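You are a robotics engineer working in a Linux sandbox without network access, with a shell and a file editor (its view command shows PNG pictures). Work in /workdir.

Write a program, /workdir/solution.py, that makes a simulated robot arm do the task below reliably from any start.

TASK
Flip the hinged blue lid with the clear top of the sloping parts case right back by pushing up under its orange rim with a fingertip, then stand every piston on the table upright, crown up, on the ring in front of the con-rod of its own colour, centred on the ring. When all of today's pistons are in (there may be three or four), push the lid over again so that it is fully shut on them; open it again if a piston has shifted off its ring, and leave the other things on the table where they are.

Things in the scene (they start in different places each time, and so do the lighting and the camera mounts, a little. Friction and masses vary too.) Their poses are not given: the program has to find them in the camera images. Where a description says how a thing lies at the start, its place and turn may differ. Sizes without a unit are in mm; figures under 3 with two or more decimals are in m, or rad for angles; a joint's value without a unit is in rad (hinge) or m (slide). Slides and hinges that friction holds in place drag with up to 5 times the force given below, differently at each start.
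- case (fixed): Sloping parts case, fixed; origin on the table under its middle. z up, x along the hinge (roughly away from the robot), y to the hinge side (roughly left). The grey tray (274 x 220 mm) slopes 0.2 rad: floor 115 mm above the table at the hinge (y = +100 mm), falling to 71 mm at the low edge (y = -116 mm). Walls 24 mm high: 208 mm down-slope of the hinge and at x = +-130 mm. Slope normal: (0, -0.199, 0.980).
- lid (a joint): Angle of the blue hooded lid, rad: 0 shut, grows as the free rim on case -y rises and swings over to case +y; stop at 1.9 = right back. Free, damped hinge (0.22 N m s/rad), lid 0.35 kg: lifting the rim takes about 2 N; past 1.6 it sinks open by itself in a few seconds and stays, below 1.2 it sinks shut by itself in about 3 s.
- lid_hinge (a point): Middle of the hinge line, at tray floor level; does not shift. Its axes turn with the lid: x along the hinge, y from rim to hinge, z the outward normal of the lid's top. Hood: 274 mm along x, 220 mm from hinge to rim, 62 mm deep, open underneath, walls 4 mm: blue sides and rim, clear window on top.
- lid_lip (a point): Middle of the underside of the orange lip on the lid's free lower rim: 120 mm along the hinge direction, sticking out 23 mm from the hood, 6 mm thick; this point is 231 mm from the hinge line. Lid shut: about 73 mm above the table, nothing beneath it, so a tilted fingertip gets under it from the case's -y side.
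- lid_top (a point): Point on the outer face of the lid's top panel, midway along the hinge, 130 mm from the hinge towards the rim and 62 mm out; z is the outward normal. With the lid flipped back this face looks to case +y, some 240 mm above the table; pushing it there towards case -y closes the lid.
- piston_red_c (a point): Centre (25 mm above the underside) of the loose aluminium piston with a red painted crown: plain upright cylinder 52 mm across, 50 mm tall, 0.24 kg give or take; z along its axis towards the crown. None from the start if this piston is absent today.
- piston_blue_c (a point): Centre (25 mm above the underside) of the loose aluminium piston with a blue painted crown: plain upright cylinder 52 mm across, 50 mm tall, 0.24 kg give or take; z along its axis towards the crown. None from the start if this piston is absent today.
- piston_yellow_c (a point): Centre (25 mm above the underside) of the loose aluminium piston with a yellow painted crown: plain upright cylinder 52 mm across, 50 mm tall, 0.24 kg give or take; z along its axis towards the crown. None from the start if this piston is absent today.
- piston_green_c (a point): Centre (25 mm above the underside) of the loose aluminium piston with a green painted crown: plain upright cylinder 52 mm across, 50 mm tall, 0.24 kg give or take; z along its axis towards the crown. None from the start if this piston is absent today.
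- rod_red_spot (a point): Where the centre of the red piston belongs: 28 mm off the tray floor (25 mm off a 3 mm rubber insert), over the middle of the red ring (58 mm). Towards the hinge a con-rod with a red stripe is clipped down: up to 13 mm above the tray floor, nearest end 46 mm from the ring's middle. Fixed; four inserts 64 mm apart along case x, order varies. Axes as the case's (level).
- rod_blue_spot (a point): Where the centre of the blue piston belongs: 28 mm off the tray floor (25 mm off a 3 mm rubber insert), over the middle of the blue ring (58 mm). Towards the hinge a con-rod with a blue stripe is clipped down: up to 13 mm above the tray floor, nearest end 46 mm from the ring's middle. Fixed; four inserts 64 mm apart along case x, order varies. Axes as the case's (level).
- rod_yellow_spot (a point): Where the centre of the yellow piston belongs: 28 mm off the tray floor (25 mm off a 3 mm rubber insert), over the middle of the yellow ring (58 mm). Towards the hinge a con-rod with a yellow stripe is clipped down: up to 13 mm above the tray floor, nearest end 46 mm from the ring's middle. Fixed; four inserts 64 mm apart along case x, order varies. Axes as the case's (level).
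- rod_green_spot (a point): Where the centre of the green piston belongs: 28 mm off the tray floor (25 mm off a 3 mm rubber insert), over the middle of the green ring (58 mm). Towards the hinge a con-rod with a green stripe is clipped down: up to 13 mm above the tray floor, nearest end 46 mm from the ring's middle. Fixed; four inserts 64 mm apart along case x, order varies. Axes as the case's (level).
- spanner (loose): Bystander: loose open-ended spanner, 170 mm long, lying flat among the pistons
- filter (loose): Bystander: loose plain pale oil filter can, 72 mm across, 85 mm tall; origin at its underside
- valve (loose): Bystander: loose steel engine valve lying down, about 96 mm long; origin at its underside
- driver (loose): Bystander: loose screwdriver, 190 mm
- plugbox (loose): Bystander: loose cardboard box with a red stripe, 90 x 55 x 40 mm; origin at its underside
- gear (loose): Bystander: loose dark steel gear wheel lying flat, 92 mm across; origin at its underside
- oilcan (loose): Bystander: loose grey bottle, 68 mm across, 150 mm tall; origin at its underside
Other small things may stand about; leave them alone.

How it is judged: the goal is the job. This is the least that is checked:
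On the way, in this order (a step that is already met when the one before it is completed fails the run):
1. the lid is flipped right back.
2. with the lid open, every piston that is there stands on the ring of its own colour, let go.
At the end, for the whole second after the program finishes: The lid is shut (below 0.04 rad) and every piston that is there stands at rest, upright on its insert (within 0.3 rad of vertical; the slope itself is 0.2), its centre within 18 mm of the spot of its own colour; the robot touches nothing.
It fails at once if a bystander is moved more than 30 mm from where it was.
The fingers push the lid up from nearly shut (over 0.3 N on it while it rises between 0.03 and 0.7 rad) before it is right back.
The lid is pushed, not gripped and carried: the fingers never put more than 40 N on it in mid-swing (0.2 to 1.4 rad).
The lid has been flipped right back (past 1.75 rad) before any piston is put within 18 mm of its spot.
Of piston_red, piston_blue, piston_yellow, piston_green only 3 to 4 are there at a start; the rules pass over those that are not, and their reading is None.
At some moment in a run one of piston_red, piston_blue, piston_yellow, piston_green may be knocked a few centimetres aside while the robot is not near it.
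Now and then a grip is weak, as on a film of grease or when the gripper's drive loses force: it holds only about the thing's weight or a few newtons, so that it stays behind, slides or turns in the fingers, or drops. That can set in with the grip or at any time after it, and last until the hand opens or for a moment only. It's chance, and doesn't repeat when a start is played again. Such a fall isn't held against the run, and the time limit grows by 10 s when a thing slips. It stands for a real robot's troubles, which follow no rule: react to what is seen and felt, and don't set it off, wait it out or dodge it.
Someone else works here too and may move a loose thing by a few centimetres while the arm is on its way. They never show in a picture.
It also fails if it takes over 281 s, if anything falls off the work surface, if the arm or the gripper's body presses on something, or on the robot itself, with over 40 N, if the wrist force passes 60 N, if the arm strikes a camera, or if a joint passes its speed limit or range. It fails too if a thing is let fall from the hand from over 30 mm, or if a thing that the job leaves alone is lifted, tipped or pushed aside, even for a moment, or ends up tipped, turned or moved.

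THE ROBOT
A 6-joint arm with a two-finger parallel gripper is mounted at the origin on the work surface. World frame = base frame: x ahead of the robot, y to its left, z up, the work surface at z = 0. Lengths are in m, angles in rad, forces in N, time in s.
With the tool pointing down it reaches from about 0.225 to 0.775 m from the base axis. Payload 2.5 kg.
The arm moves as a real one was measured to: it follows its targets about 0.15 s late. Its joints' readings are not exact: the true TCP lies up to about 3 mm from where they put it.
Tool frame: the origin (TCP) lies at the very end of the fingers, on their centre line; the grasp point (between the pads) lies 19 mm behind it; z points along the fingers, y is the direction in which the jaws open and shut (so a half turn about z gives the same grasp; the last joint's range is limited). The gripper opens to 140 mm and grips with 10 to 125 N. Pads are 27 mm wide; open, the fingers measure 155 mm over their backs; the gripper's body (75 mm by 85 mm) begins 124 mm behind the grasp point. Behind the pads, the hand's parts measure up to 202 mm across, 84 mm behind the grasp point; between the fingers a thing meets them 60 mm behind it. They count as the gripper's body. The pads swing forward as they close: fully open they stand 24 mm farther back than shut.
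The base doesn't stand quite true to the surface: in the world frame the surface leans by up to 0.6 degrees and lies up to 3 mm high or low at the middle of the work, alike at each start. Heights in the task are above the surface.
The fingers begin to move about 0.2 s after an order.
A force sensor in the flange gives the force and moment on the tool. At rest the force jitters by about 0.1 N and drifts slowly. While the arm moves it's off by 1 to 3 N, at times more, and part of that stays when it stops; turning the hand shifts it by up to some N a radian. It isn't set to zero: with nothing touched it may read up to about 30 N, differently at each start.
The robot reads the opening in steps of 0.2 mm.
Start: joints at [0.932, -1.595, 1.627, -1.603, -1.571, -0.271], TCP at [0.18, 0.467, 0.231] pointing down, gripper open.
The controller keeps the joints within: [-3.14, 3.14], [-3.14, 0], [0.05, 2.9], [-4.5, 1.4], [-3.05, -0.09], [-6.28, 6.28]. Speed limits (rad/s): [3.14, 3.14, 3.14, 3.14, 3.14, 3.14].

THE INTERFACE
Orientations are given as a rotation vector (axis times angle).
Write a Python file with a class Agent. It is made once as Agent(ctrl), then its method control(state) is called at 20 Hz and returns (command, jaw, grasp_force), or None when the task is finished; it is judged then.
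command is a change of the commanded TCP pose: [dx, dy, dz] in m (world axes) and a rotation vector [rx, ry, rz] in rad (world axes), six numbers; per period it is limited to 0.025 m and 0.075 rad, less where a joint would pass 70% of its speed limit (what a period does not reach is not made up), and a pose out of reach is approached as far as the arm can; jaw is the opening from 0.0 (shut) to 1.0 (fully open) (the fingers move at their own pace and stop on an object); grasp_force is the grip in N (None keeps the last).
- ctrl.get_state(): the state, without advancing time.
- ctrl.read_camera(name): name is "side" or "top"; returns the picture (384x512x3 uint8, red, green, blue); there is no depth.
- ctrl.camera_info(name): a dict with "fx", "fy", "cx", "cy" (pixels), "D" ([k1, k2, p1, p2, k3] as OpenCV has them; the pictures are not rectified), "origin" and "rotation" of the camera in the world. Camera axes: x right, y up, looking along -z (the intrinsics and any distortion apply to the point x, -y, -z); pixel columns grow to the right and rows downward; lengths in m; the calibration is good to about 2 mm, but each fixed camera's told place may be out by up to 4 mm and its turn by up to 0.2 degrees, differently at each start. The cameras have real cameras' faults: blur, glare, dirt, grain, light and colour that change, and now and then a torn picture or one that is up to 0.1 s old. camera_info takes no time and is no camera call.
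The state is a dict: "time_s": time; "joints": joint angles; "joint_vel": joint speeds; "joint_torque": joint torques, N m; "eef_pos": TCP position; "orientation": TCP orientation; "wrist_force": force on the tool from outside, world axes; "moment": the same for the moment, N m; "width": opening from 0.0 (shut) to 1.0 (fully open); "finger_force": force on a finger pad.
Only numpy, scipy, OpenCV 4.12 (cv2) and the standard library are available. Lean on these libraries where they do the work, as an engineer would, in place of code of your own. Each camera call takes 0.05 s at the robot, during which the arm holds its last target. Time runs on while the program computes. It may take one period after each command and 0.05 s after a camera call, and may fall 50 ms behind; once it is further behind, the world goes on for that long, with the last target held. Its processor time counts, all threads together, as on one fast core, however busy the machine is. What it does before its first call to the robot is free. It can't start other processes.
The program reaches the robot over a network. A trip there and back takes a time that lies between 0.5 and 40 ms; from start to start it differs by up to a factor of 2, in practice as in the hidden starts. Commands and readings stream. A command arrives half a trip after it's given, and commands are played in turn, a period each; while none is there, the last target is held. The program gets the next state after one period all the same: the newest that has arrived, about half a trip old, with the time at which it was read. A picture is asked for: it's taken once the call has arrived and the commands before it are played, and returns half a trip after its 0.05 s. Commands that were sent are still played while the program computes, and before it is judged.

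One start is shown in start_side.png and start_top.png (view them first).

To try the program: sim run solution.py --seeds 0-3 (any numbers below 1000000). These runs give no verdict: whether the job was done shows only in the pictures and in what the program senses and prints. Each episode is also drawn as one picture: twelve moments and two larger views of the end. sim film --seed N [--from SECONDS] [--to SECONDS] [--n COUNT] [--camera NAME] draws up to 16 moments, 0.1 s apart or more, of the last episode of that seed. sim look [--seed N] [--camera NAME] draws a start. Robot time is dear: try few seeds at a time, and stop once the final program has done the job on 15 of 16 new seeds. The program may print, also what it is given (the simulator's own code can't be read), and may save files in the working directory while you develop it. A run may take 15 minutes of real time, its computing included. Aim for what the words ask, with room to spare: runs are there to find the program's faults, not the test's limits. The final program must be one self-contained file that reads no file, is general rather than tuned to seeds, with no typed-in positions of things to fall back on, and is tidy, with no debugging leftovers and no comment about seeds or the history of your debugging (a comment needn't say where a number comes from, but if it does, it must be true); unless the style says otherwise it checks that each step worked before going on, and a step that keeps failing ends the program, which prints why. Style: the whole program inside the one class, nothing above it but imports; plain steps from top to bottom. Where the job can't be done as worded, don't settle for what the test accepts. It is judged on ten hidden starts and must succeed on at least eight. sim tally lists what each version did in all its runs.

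View /workdir/start_side.png

View /workdir/start_top.png

```bash
cd /workdir; ls -la; sim --help; sim run --help; sim film --help; sim look --help; nproc; python3 -c "import cv2,scipy,numpy;print(cv2.__version__,scipy.__version__,numpy.__version__)"; python3 -c "import matplotlib"
```

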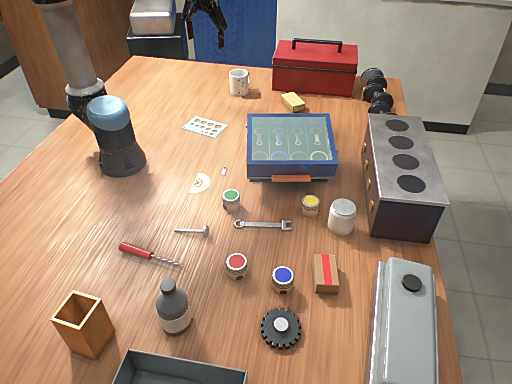

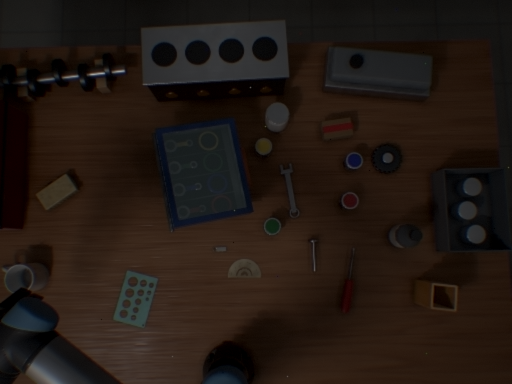

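```text
total 480
drwxr-xr-x  3 agent agent   4096 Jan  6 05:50 .
drwxr-xr-x 23 root  root    4096 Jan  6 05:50 ..
drwxr-xr-x  2 agent agent   4096 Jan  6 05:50 pics
-rw-r--r--  1 agent agent 284764 Jan  1  1970 start_side.png
-rw-r--r--  1 agent agent 191181 Jan  1  1970 start_top.png
usage: sim [-h] {run,look,film,tally} ...

positional arguments:
  {run,look,film,tally}

options:
  -h, --help            show this help message and exit
usage: sim run [-h] [--seeds SEEDS] [--film] program

positional arguments:
  program

options:
  -h, --help     show this help message and exit
  --seeds SEEDS
  --film
usage: sim film [-h] [--seed SEED] [--from START] [--to STOP] [--n N]
                [--camera CAMERA]

options:
  -h, --help       show this help message and exit
  --seed SEED
  --from START
  --to STOP
  --n N
  --camera CAMERA
usage: sim look [-h] [--seed SEED] [--camera CAMERA]

options:
  -h, --help       show this help message and exit
  --seed SEED
  --camera CAMERA
4
4.12.0 1.16.1 2.3.5
Traceback (most recent call last):
  File "<string>", line 1, in <module>
    import matplotlib
ModuleNotFoundError: No module named 'matplotlib'
```

```bash
cd /workdir; for s in 0 1 2 3 4 5; do sim look --seed $s; done; ls pics; sim tally
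cat > probe.py <<'E'
import numpy as np, cv2, pickle, time, os
class Agent:
    def __init__(s, ctrl):
        s.c=ctrl
        st=ctrl.get_state(); print(st)
        d={'st':st}
        for n in ('side','top'):
            d[n+'_info']=ctrl.camera_info(n); print(d[n+'_info'])
            d[n]=[ctrl.read_camera(n) for i in range(5)]
        os.makedirs('data',exist_ok=True)
        k=len(os.listdir('data'))
        pickle.dump(d,open('data/s%d.pkl'%k,'wb'))
        print(dir(ctrl))
    def control(s,st): return None
E
time sim run probe.py --seeds 0-0
```

```text
picture: /workdir/pics/look_1.png
picture: /workdir/pics/look_2.png
picture: /workdir/pics/look_3.png
picture: /workdir/pics/look_4.png
picture: /workdir/pics/look_5.png
picture: /workdir/pics/look_6.png
look_1.png
look_2.png
look_3.png
look_4.png
look_5.png
look_6.png
no runs yet
seed 0: ran (1.86 s)
  peaks (forces smoothed over 0.04 s; joint_speed as a share of its limit): {'wrist_N': 0.03, 'joint_speed': 0.0}
  printed:
    {'time_s': 0.0, 'joints': array([ 0.931692, -1.594512,  1.627224, -1.6035  , -1.5708  , -0.271332]), 'joint_vel': array([ 0.00097934, -0.00065172, -0.00205273, -0.00068885, -0.00136755,
            0.00030733]), 'joint_torque': array([ 4.01516506e-04, -2.26923797e+01, -2.37027834e+01, -2.64944636e+00,
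           -4.04676282e-03,  5.44327258e-03]), 'eef_pos': array([0.17977691, 0.46656155, 0.23119284]), 'orientation': array([ 2.59017815e+00,  1.77779154e+00, -1.05025007e-05]), 'wrist_force': array([  6.88144538,  12.86868377, -21.53224232]), 'moment': array([ 0.30838842, -0.4000406 , -0.13962117]), 'finger_force': 0.0, 'width': 1.0005}
    {'fx': 379.44000000000005, 'fy': 379.44000000000005, 'cx': 260.86, 'cy': 169.57999999999998, 'D': array([ 0.16, -0.22,  0.  ,  0.  ,  0.  ]), 'origin': array([ 0.64818292, -0.93987109,  0.83989101]), 'rotation': array([0.87277165, 0.06842451, 0.16879416])}
    {'fx': 428.224, 'fy': 428.224, 'cx': 255.5, 'cy': 191.5, 'D': array([0., 0., 0., 0., 0.]), 'origin': array([ 0.36085524, -0.08556798,  1.27960956]), 'rotation': array([ 0.09513939, -0.09020701, -1.57492245])}
    ['IKError', '__class__', '__delattr__', '__dict__', '__dir__', '__doc__', '__eq__', '__format__', '__ge__', '__getattribute__', '__getstate__', '__gt__', '__hash__', '__init__', '__init_subclass__', '__le__', '__lt__', '__module__', '__ne__', '__new__', '__reduce__', '__reduce_ex__', '__repr__', '__setattr__', '__sizeof__', '__str__', '__subclasshook__', '__weakref__', 'camera_info', 'get_state', 'read_camera']
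1 run

real	0m9.:00s
user	0m0.036s
sys	0m0.008s
```

View /workdir/pics/look_1.png

View /workdir/pics/look_2.png

```bash
cd /workdir; ls pics; python3 -c "
import cv2
print(cv2.imread('pics/look_1.png').shape)"; sim tally
```

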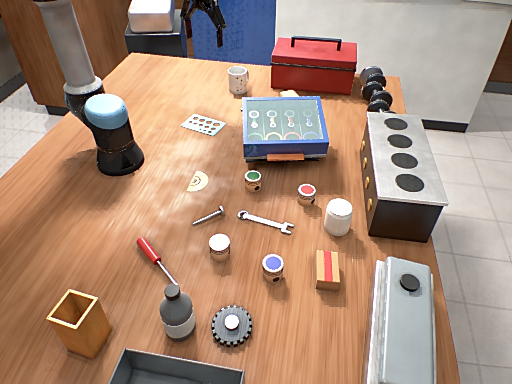

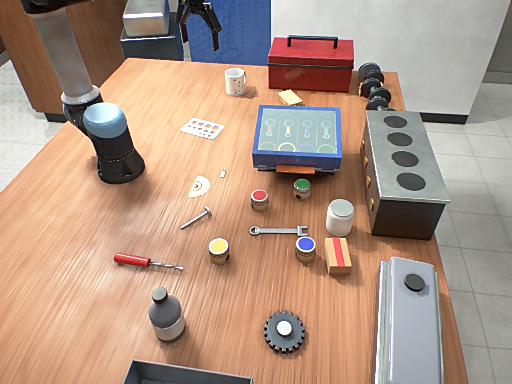

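```text
look_1.png
look_2.png
look_3.png
look_4.png
look_5.png
look_6.png
(384, 512, 3)
version 1, probe.py: 1 runs, on seeds 0; peak wrist force 0 N, highest fall 0 mm, largest shift of a thing to be left alone 0 mm
The program as it stands hasn't run.
```

```bash
cd /workdir; sed -i 's/; print(st)//; s/; print(d\[n+._info.\])//; /print(dir/d' probe.py; for s in 1 2 3 4 5 6 7 8 9 10 11; do sim run probe.py --seeds $s-$s >/dev/null; done; ls data
cat > mont.py <<'E'
import pickle,cv2,numpy as np
for n in ('side','top'):
    ims=[pickle.load(open(f'data/s{k}.pkl','rb'))[n][0][...,::-1] for k in range(12)]
    cv2.imwrite(f'pics/m_{n}.png',np.vstack([np.hstack(ims[i*3:i*3+3]) for i in range(4)]))
for k in range(12):
    d=pickle.load(open(f'data/s{k}.pkl','rb'))
    print(k,d['side_info']['origin'].round(3),d['top_info']['origin'].round(3),d['top_info']['fx'],d['side_info']['fx'],d['st']['joints'].round(3),d['st']['eef_pos'].round(4))
E
python3 mont.py
```

View /workdir/pics/m_side.png

View /workdir/pics/m_top.png

```text
s0.pkl
s1.pkl
s10.pkl
s11.pkl
s2.pkl
s3.pkl
s4.pkl
s5.pkl
s6.pkl
s7.pkl
s8.pkl
s9.pkl
0 [ 0.648 -0.94   0.84 ] [ 0.361 -0.086  1.28 ] 428.224 379.44000000000005 [ 0.932 -1.595  1.627 -1.604 -1.571 -0.271] [0.1798 0.4666 0.2312]
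1 [ 0.648 -0.925  0.854] [ 0.346 -0.076  1.302] 428.224 379.44000000000005 [ 0.932 -1.594  1.627 -1.604 -1.571 -0.271] [0.1798 0.4666 0.2312]
2 [ 0.643 -0.923  0.876] [ 0.356 -0.058  1.305] 428.224 379.44000000000005 [ 0.932 -1.594  1.627 -1.604 -1.571 -0.271] [0.1798 0.4666 0.2312]
3 [ 0.628 -0.918  0.84 ] [ 0.369 -0.075  1.307] 428.224 379.44000000000005 [ 0.932 -1.594  1.627 -1.604 -1.571 -0.271] [0.1798 0.4666 0.2312]
4 [ 0.663 -0.952  0.868] [ 0.346 -0.089  1.307] 428.224 379.44000000000005 [ 0.932 -1.594  1.627 -1.603 -1.571 -0.271] [0.1798 0.4666 0.2312]
5 [ 0.632 -0.929  0.858] [ 0.355 -0.063  1.294] 428.224 379.44000000000005 [ 0.932 -1.595  1.627 -1.604 -1.571 -0.271] [0.1798 0.4666 0.2312]
6 [ 0.649 -0.941  0.852] [ 0.383 -0.09   1.295] 428.224 379.44000000000005 [ 0.932 -1.595  1.627 -1.604 -1.571 -0.271] [0.1798 0.4666 0.2312]
7 [ 0.63  -0.945  0.859] [ 0.343 -0.084  1.286] 428.224 379.44000000000005 [ 0.932 -1.594  1.627 -1.604 -1.571 -0.271] [0.1798 0.4666 0.2312]
8 [ 0.663 -0.937  0.877] [ 0.377 -0.066  1.297] 428.224 379.44000000000005 [ 0.932 -1.594  1.627 -1.603 -1.571 -0.271] [0.1798 0.4666 0.2312]
9 [ 0.662 -0.924  0.863] [ 0.354 -0.077  1.306] 428.224 379.44000000000005 [ 0.932 -1.595  1.627 -1.603 -1.571 -0.271] [0.1798 0.4666 0.2312]
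10 [ 0.665 -0.923  0.878] [ 0.381 -0.084  1.312] 428.224 379.44000000000005 [ 0.932 -1.594  1.627 -1.603 -1.571 -0.271] [0.1798 0.4666 0.2312]
11 [ 0.654 -0.942  0.88 ] [ 0.353 -0.083  1.312] 428.224 379.44000000000005 [ 0.932 -1.594  1.627 -1.604 -1.571 -0.271] [0.1798 0.4666 0.2312]
```

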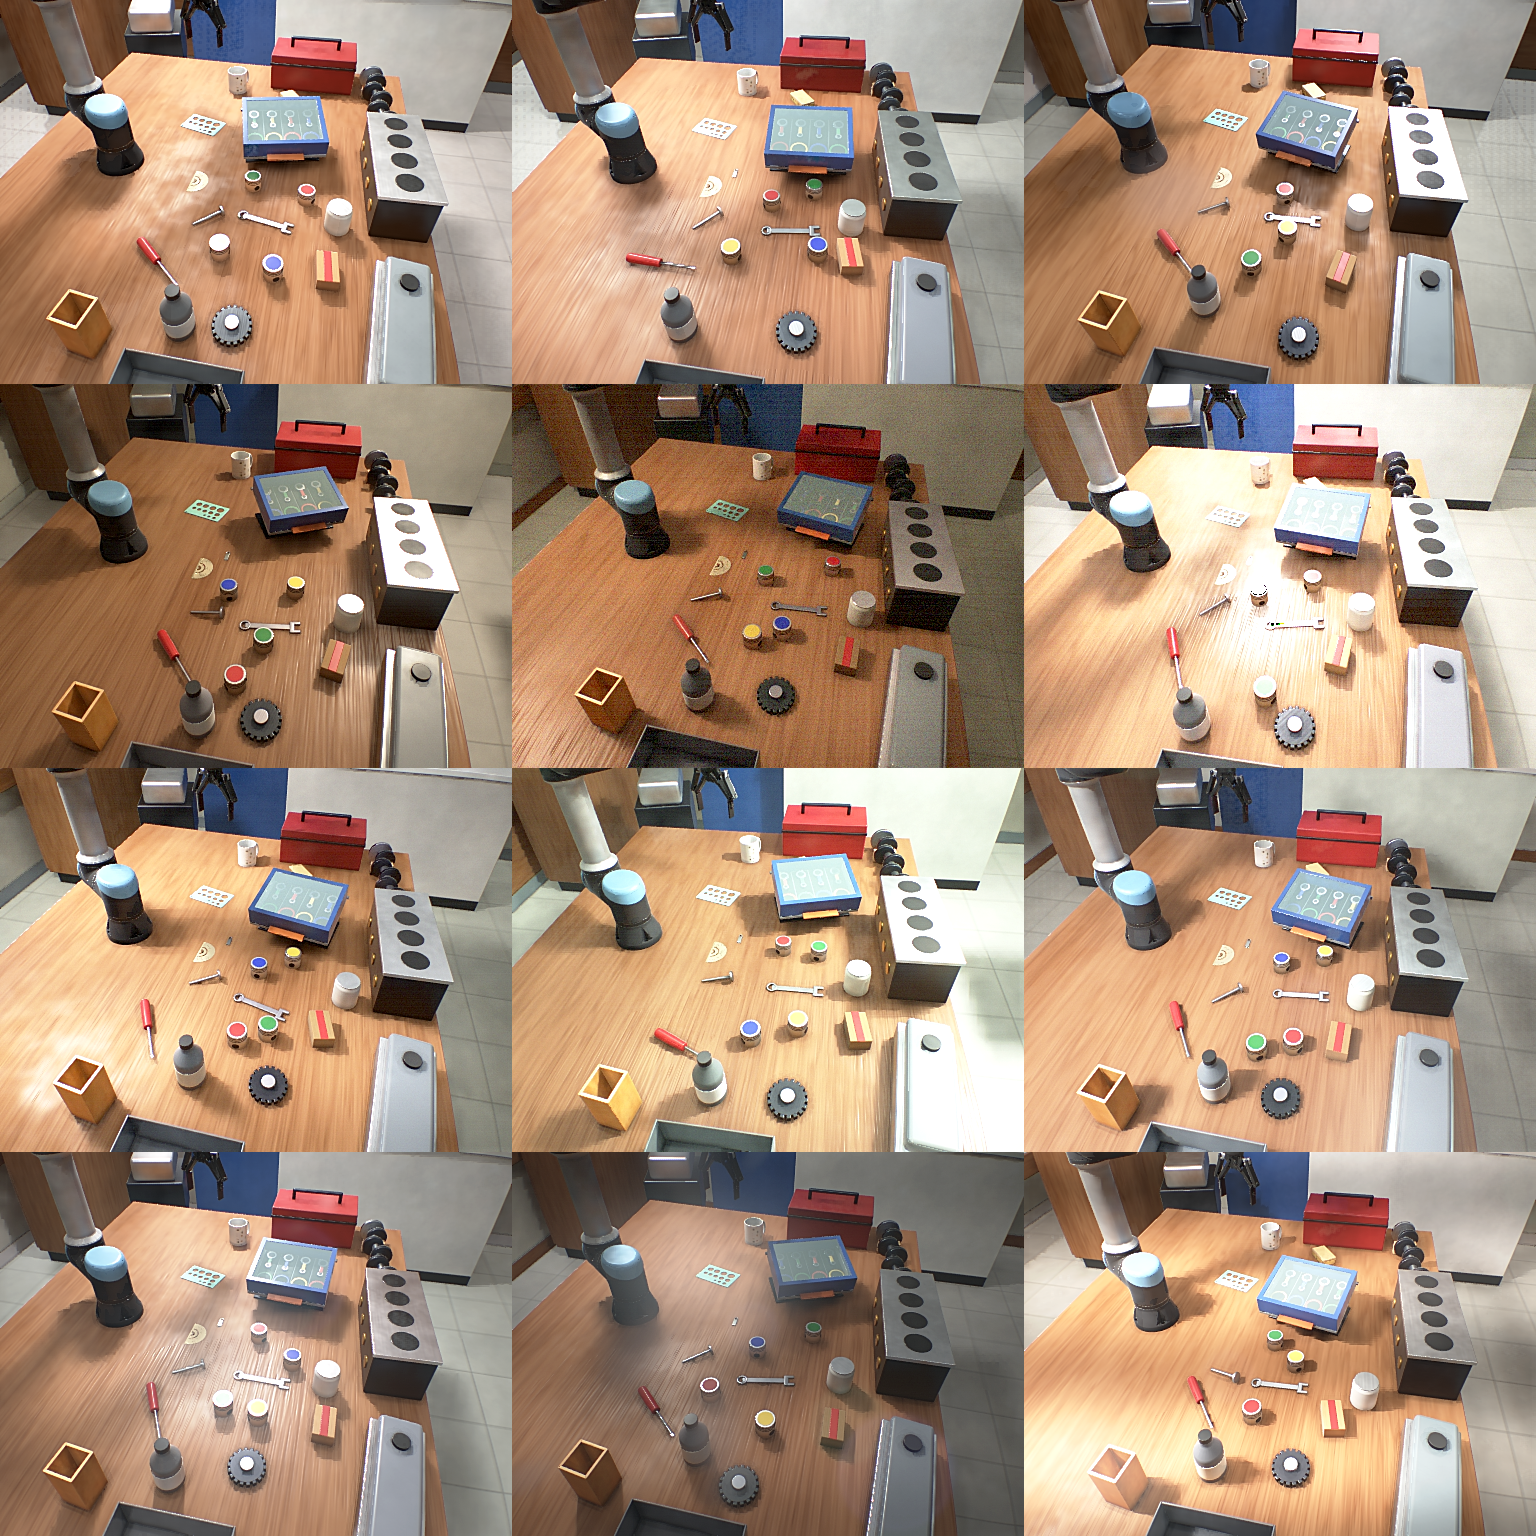

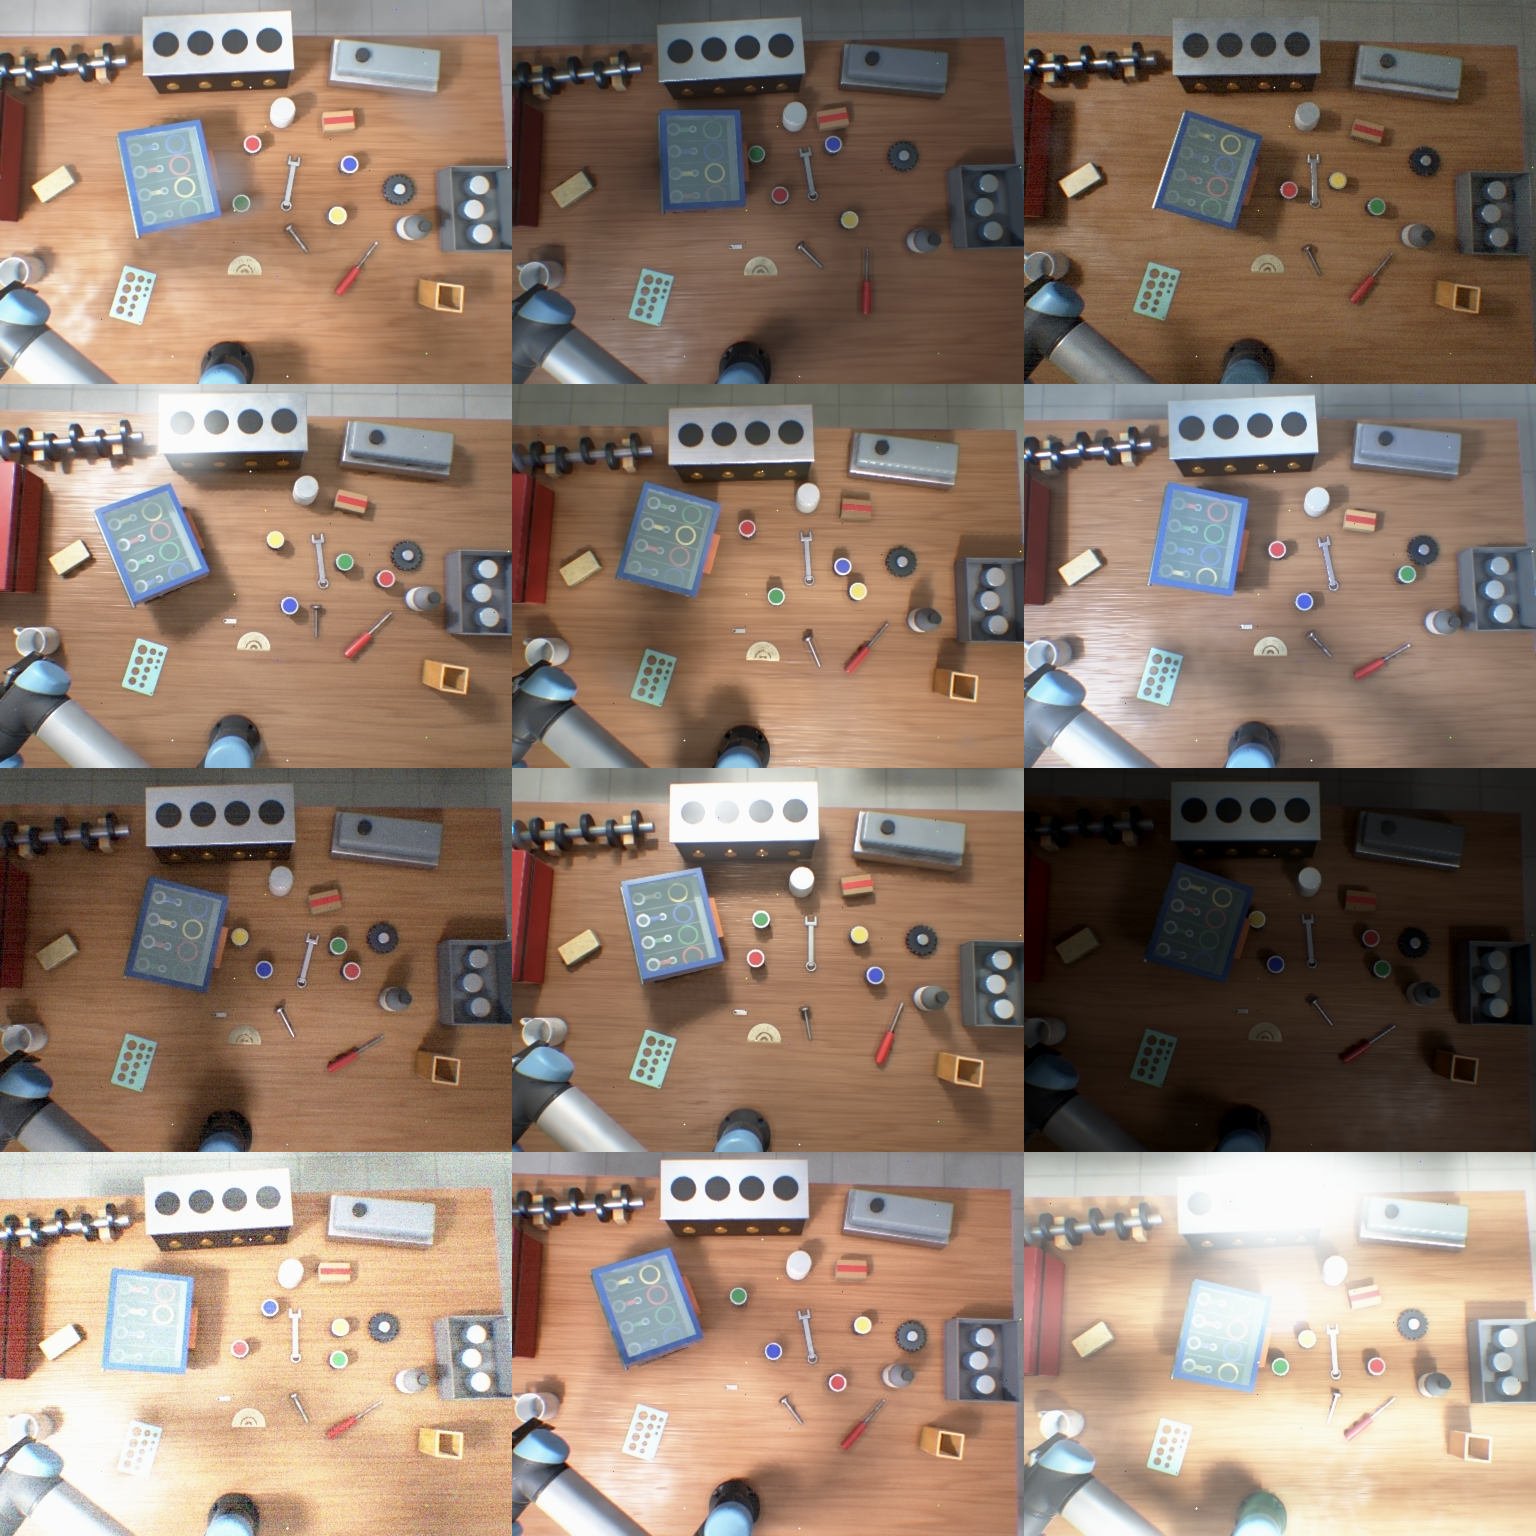

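```bash
cd /workdir; cat > lib.py <<'E'
import pickle,cv2,numpy as np
from scipy.spatial.transform import Rotation as R
def load(k): return pickle.load(open(f'data/s{k}.pkl','rb'))
def proj(info,P):
    P=np.asarray(P,float); q=(P-info['origin'])@R.from_rotvec(info['rotation']).as_matrix()
    x=q[...,0]/-q[...,2]; y=q[...,1]/q[...,2]; r=x*x+y*y; D=info['D']; f=1+D[0]*r+D[1]*r*r
    return np.stack([info['fx']*x*f+info['cx'],info['fy']*y*f+info['cy']],-1)
def ortho(im,info,z,x0=.2,x1=.85,y0=-.6,y1=.4,res=.001):
    X,Y=np.meshgrid(np.arange(x0,x1,res),np.arange(y1,y0,-res))
    uv=proj(info,np.stack([X,Y,X*0+z],-1)).astype(np.float32)
    return cv2.remap(im,uv[...,0],uv[...,1],cv2.INTER_CUBIC)
E
cat > z.py <<'E'
from lib import *
rows=[]
for k in (1,4,7):
    d=load(k)
    s=np.mean(d['side'],0).astype(np.uint8)[70:220,230:380]; t=np.mean(d['top'],0).astype(np.uint8)[85:235,95:275]
    rows.append(np.hstack([cv2.resize(s,None,fx=4,fy=4,interpolation=cv2.INTER_CUBIC),cv2.resize(t,None,fx=4,fy=4,interpolation=cv2.INTER_CUBIC)]))
cv2.imwrite('pics/z.png',np.vstack(rows)[...,::-1])
for k in range(12):
    d=load(k); print(k,[np.round([i.mean() for i in d[n]],1) for n in('side','top')],[np.std(d[n],0).mean().round(1) for n in('side','top')])
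E
python3 z.py
```

View /workdir/pics/z.png

```text
0 [array([143.7, 143.7, 143.7, 143.7, 143.7]), array([151.4, 151.4, 151.4, 151.4, 151.4])] [np.float64(0.2), np.float64(0.3)]
1 [array([152.4, 152. , 153.7, 152.5, 154.1]), array([79.7, 79.6, 79.6, 79.6, 79.6])] [np.float64(3.1), np.float64(0.4)]
2 [array([135.3, 135.3, 135.3, 135.4, 135.3]), array([86.5, 87.3, 86.3, 87. , 86.7])] [np.float64(0.3), np.float64(3.3)]
3 [array([108., 108., 108., 108., 108.]), array([140.5, 140.8, 140.4, 140.8, 140.5])] [np.float64(1.6), np.float64(1.2)]
4 [array([96.5, 95.6, 97.5, 96. , 97.2]), array([114.9, 116.5, 115.8, 115.6, 115.4])] [np.float64(7.9), np.float64(3.7)]
5 [array([188.1, 188.1, 188. , 188.1, 188.1]), array([137.3, 137.3, 137.3, 137.3, 137.3])] [np.float64(3.1), np.float64(0.3)]
6 [array([149.2, 150.3, 152.3, 151.7, 154.4]), array([92.7, 91.4, 92. , 91.8, 91.7])] [np.float64(7.2), np.float64(4.0)]
7 [array([175.1, 176.8, 174.6, 177.2, 174.5]), array([126.2, 126.3, 126.6, 126.2, 126.2])] [np.float64(2.6), np.float64(0.6)]
8 [array([154., 154., 154., 154., 154.]), array([26.7, 26. , 26.8, 25.9, 26.4])] [np.float64(1.3), np.float64(2.1)]
9 [array([138.1, 138.8, 137.9, 138.8, 138.3]), array([196. , 195.7, 196. , 196. , 195.9])] [np.float64(1.2), np.float64(5.8)]
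10 [array([ 99.7, 101.8, 101.9, 103.1, 104.5]), array([150.8, 151. , 150.8, 150.7, 151. ])] [np.float64(6.8), np.float64(1.1)]
11 [array([162.2, 160.7, 171.4, 164.3, 167.5]), array([200.5, 199.6, 202.2, 203.5, 198.2])] [np.float64(19.1), np.float64(14.9)]
```

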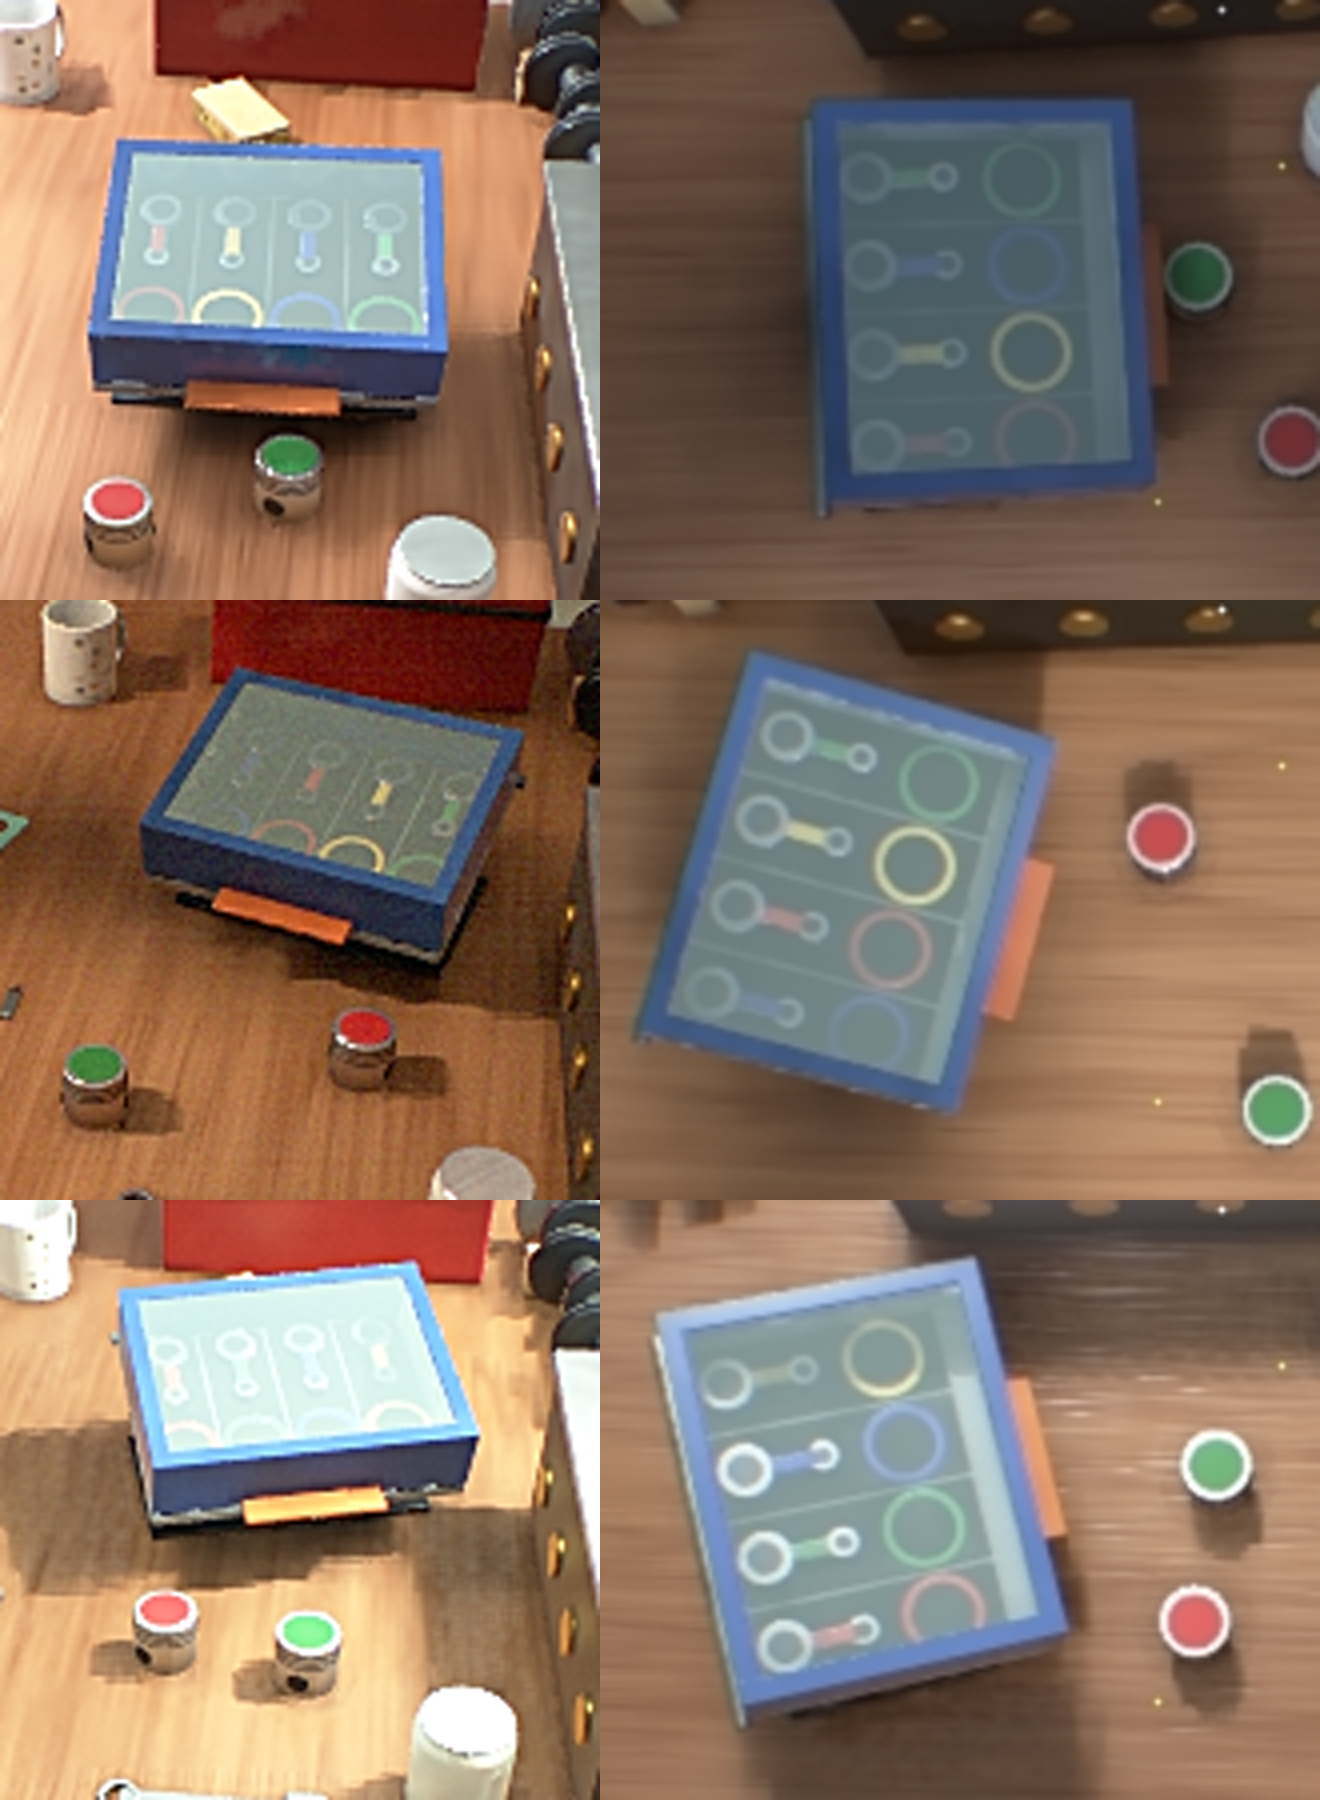

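```bash
cd /workdir; cat > c.py <<'E'
from lib import *
from scipy.optimize import minimize
from scipy.ndimage import map_coordinates
import time
def lidpts(pose,P,a=0):
    pose=np.asarray(pose,float)
    q=R.from_rotvec([.2-a,0,0]).apply(P)+[0,.1,.115]
    c,s=np.cos(pose[...,2:3]),np.sin(pose[...,2:3])
    x=pose[...,0:1]+c*q[:,0]-s*q[:,1]; y=pose[...,1:2]+s*q[:,0]+c*q[:,1]
    return np.stack([x,y,x*0+q[:,2]],-1)
def rect(i,n=12):
    t=np.linspace(-.9,.9,n); a,b=.137-i,.11-i
    p=np.vstack([np.c_[t*.115,t*0+b],np.c_[t*.115,t*0-b],np.c_[t*0+a,t*.09],np.c_[t*0-a,t*.09]])
    return np.c_[p[:,0],p[:,1]-.11,np.full(len(p),.062)]
def samp(f,uv): return map_coordinates(f,[uv[...,1],uv[...,0]],order=1,mode='nearest')
def blue(im):
    im=im.astype(np.float32); return (im[...,2]-(im[...,0]+im[...,1])/2)/(im.sum(-1)/3+20)
out=[];poses={}
for k in range(12):
    d=load(k); im={n:np.median(d[n],0) for n in('side','top')}; B={n:blue(im[n]) for n in im}
    def sc(p,cams,offs,n=12):
        s=0
        for c in cams:
            for o,w in offs: s=s+w*samp(B[c],proj(d[c+'_info'],lidpts(p,rect(o,n)))).mean(-1)
        return s
    t=time.time()
    G=np.stack(np.meshgrid(np.arange(.3,.75,.012),np.arange(-.2,.4,.012),np.arange(-.7,.71,.1)),-1).reshape(-1,3)
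    p=G[np.argmax(sc(G,im,[(.009,1),(.035,-.5),(-.02,-.5)],4))]
    r={}
    for c in im:
        q=p
        for offs in ([(.009,1),(.026,-.5),(-.008,-.5)],[(.003,1),(-.003,-1),(.014,1),(.020,-1)]):
            q=minimize(lambda q:-sc(q,[c],offs),q,method='Nelder-Mead',options=dict(initial_simplex=q+np.vstack([np.zeros(3),np.diag([.005,.005,.03])]),xatol=1e-4,fatol=1e-4)).x
        r[c]=q
    print(k,r['top'].round(4),(r['side']-r['top']).round(4),round(time.time()-t,2)); poses[k]=r
    X,Y=np.meshgrid(np.arange(-.16,.16,.001),np.arange(.03,-.27,-.001))
    row=[]
    for c,z in (('top',.062),('side',.062),('top',.003),('side',.004)):
        uv=proj(d[c+'_info'],lidpts(r[c],np.c_[X.ravel(),Y.ravel(),X.ravel()*0+z])).reshape(*X.shape,2).astype(np.float32)
        row.append(cv2.remap(im[c].astype(np.float32),uv[...,0],uv[...,1],cv2.INTER_CUBIC))
    out.append(np.hstack(row))
pickle.dump(poses,open('poses.pkl','wb'))
m=np.mean(out,0); m=cv2.resize(m,None,fx=1.5,fy=1.5)
cv2.imwrite('pics/z.png',np.clip(m,0,255)[...,::-1])
m=np.mean(out,0); b=blue(m)
for o in (0,320):
  print('x',b[100:180,o+15:o+50].mean(0).round(2), b[100:180,o+270:o+305].mean(0).round(2))
  print('y',b[20:60,o+100:o+220].mean(1).round(2), b[220:260,o+100:o+220].mean(1).round(2))
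g=m[:,640:960].mean(-1)
print([(30-i,int(v)) for i,v in enumerate(np.mean([g[:,160+x] for x in(-32,32,96)],0)) if 140<i<240])
E
python3 c.py
cat > kin.py <<'E'
import numpy as np
from scipy.spatial.transform import Rotation as R
def fk(q,L=0):
    a=[0,-.425,-.3922,0,0,0];d=[.1625,0,0,.1333,.0997,.0996+L];al=[np.pi/2,0,0,np.pi/2,-np.pi/2,0]
    T=np.diag([-1.,-1,1,1]);o=[]
    for i in range(6):
        c,s,ca,sa=np.cos(q[i]),np.sin(q[i]),np.cos(al[i]),np.sin(al[i])
        T=T@np.array([[c,-s*ca,s*sa,a[i]*c],[s,c*ca,-c*sa,a[i]*s],[0,sa,ca,d[i]],[0,0,0,1]]);o.append(T)
    return o
if __name__=='__main__':
    T=fk([0.931692, -1.594512,  1.627224, -1.6035  , -1.5708  , -0.271332])[-1];print(T.round(4),R.from_rotvec([2.59017815,1.77779154,0]).as_matrix().round(3))
E
python3 kin.py
```

View /workdir/pics/z.png

```text
0 [0.5377 0.1651 0.2209] [-0.0041 -0.0043  0.0071] 1.49
1 [0.5884 0.1253 0.0484] [ 0.0046 -0.0127  0.    ] 1.31
2 [ 0.5574  0.1288 -0.2659] [-0.0019 -0.003   0.0017] 1.18
3 [0.5567 0.2459 0.4476] [ 0.0021 -0.0055 -0.0099] 0.98
4 [ 0.6004  0.2255 -0.2371] [-0.0011  0.0044  0.0145] 1.46
5 [ 0.59    0.1536 -0.1625] [-0.0021 -0.0191  0.0071] 1.12
6 [ 0.5689  0.1453 -0.2032] [0.0034 0.0013 0.0008] 1.51
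7 [0.5797 0.2199 0.2821] [-0.0014  0.0099 -0.0014] 1.25
8 [ 0.5935  0.1466 -0.2656] [-0.0011 -0.0034  0.0026] 1.61
9 [ 0.5726  0.2329 -0.0823] [-0.009   0.0074  0.0005] 1.52
10 [0.5663 0.2621 0.3901] [-0.0023  0.0115 -0.0077] 1.18
11 [ 0.5197  0.1115 -0.1987] [0.0039 0.0066 0.0007] 1.5
x [-0.17 -0.15 -0.12 -0.09 -0.05  0.    0.05  0.11  0.17  0.23  0.28  0.32
  0.36  0.38  0.4   0.42  0.43  0.43  0.42  0.41  0.4   0.38  0.35  0.31
  0.27  0.23  0.19  0.17  0.15  0.13  0.12  0.11  0.1   0.09  0.09] [ 0.08  0.09  0.09  0.09  0.1   0.11  0.12  0.13  0.15  0.18  0.21  0.25
  0.29  0.32  0.35  0.37  0.38  0.39  0.39  0.38  0.37  0.36  0.33  0.3
  0.27  0.23  0.18  0.13  0.08  0.02 -0.03 -0.08 -0.12 -0.15 -0.17]
y [-0.24 -0.22 -0.19 -0.15 -0.11 -0.06 -0.01  0.04  0.1   0.16  0.22  0.28
  0.33  0.37  0.39  0.41  0.43  0.43  0.44  0.43  0.43  0.41  0.39  0.36
  0.33  0.29  0.24  0.2   0.17  0.14  0.12  0.11  0.1   0.09  0.08  0.08
  0.08  0.08  0.08  0.08] [ 0.07  0.08  0.08  0.08  0.08  0.09  0.09  0.1   0.11  0.12  0.14  0.16
  0.19  0.23  0.27  0.32  0.36  0.39  0.41  0.42  0.43  0.43  0.42  0.41
  0.39  0.35  0.31  0.27  0.21  0.15  0.08  0.01 -0.06 -0.13 -0.19 -0.24
 -0.28 -0.31 -0.33 -0.34]
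x [-0.33 -0.33 -0.32 -0.3  -0.25 -0.19 -0.11 -0.03  0.06  0.14  0.21  0.26
  0.29  0.31  0.31  0.31  0.31  0.31  0.31  0.31  0.3   0.29  0.27  0.23
  0.17  0.12  0.08  0.05  0.03  0.03  0.03  0.03  0.03  0.03  0.04] [ 0.02  0.02  0.01  0.01  0.01  0.01  0.02  0.03  0.06  0.09  0.15  0.21
  0.28  0.34  0.37  0.39  0.4   0.4   0.4   0.4   0.4   0.39  0.38  0.36
  0.33  0.28  0.19  0.07 -0.07 -0.19 -0.27 -0.31 -0.33 -0.34 -0.33]
y [-0.37 -0.36 -0.35 -0.32 -0.28 -0.23 -0.17 -0.1  -0.03  0.04  0.1   0.16
  0.21  0.25  0.28  0.3   0.32  0.34  0.35  0.35  0.35  0.34  0.32  0.3
  0.27  0.23  0.2   0.17  0.14  0.11  0.09  0.07  0.06  0.05  0.04  0.04
  0.04  0.04  0.04  0.05] [0.01 0.01 0.01 0.01 0.   0.   0.   0.   0.01 0.02 0.03 0.06 0.1  0.14
 0.18 0.23 0.27 0.31 0.34 0.36 0.38 0.39 0.39 0.39 0.39 0.38 0.38 0.37
 0.37 0.36 0.35 0.34 0.34 0.35 0.35 0.36 0.35 0.34 0.32 0.3 ]
[(-111, 144), (-112, 145), (-113, 148), (-114, 152), (-115, 157), (-116, 163), (-117, 166), (-118, 168), (-119, 167), (-120, 164), (-121, 159), (-122, 153), (-123, 148), (-124, 145), (-125, 144), (-126, 144), (-127, 144), (-128, 144), (-129, 144), (-130, 144), (-131, 144), (-132, 144), (-133, 144), (-134, 144), (-135, 144), (-136, 144), (-137, 144), (-138, 144), (-139, 144), (-140, 144), (-141, 144), (-142, 144), (-143, 144), (-144, 144), (-145, 144), (-146, 144), (-147, 144), (-148, 145), (-149, 145), (-150, 145), (-151, 145), (-152, 145), (-153, 145), (-154, 144), (-155, 144), (-156, 144), (-157, 144), (-158, 144), (-159, 144), (-160, 144), (-161, 144), (-162, 144), (-163, 144), (-164, 146), (-165, 149), (-166, 154), (-167, 159), (-168, 165), (-169, 168), (-170, 168), (-171, 166), (-172, 161), (-173, 156), (-174, 150), (-175, 147), (-176, 145), (-177, 144), (-178, 144), (-179, 144), (-180, 144), (-181, 144), (-182, 144), (-183, 144), (-184, 146), (-185, 149), (-186, 153), (-187, 158), (-188, 162), (-189, 164), (-190, 166), (-191, 166), (-192, 167), (-193, 167), (-194, 167), (-195, 167), (-196, 167), (-197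, 167), (-198, 166), (-199, 166), (-200, 165), (-201, 165), (-202, 164), (-203, 162), (-204, 161), (-205, 159), (-206, 158), (-207, 155), (-208, 152), (-209, 147)]
[[ 0.9331 -0.3595 -0.      0.1803]
 [-0.3595 -0.9331 -0.      0.4661]
 [ 0.      0.     -1.      0.475 ]
 [ 0.      0.      0.      1.    ]] [[ 0.36   0.933  0.   ]
 [ 0.933 -0.36  -0.   ]
 [-0.     0.    -1.   ]]
[ WARN:0@19.845] global loadsave.cpp:1063 imwrite_ Unsupported depth image for selected encoder is fallbacked to CV_8U.
```

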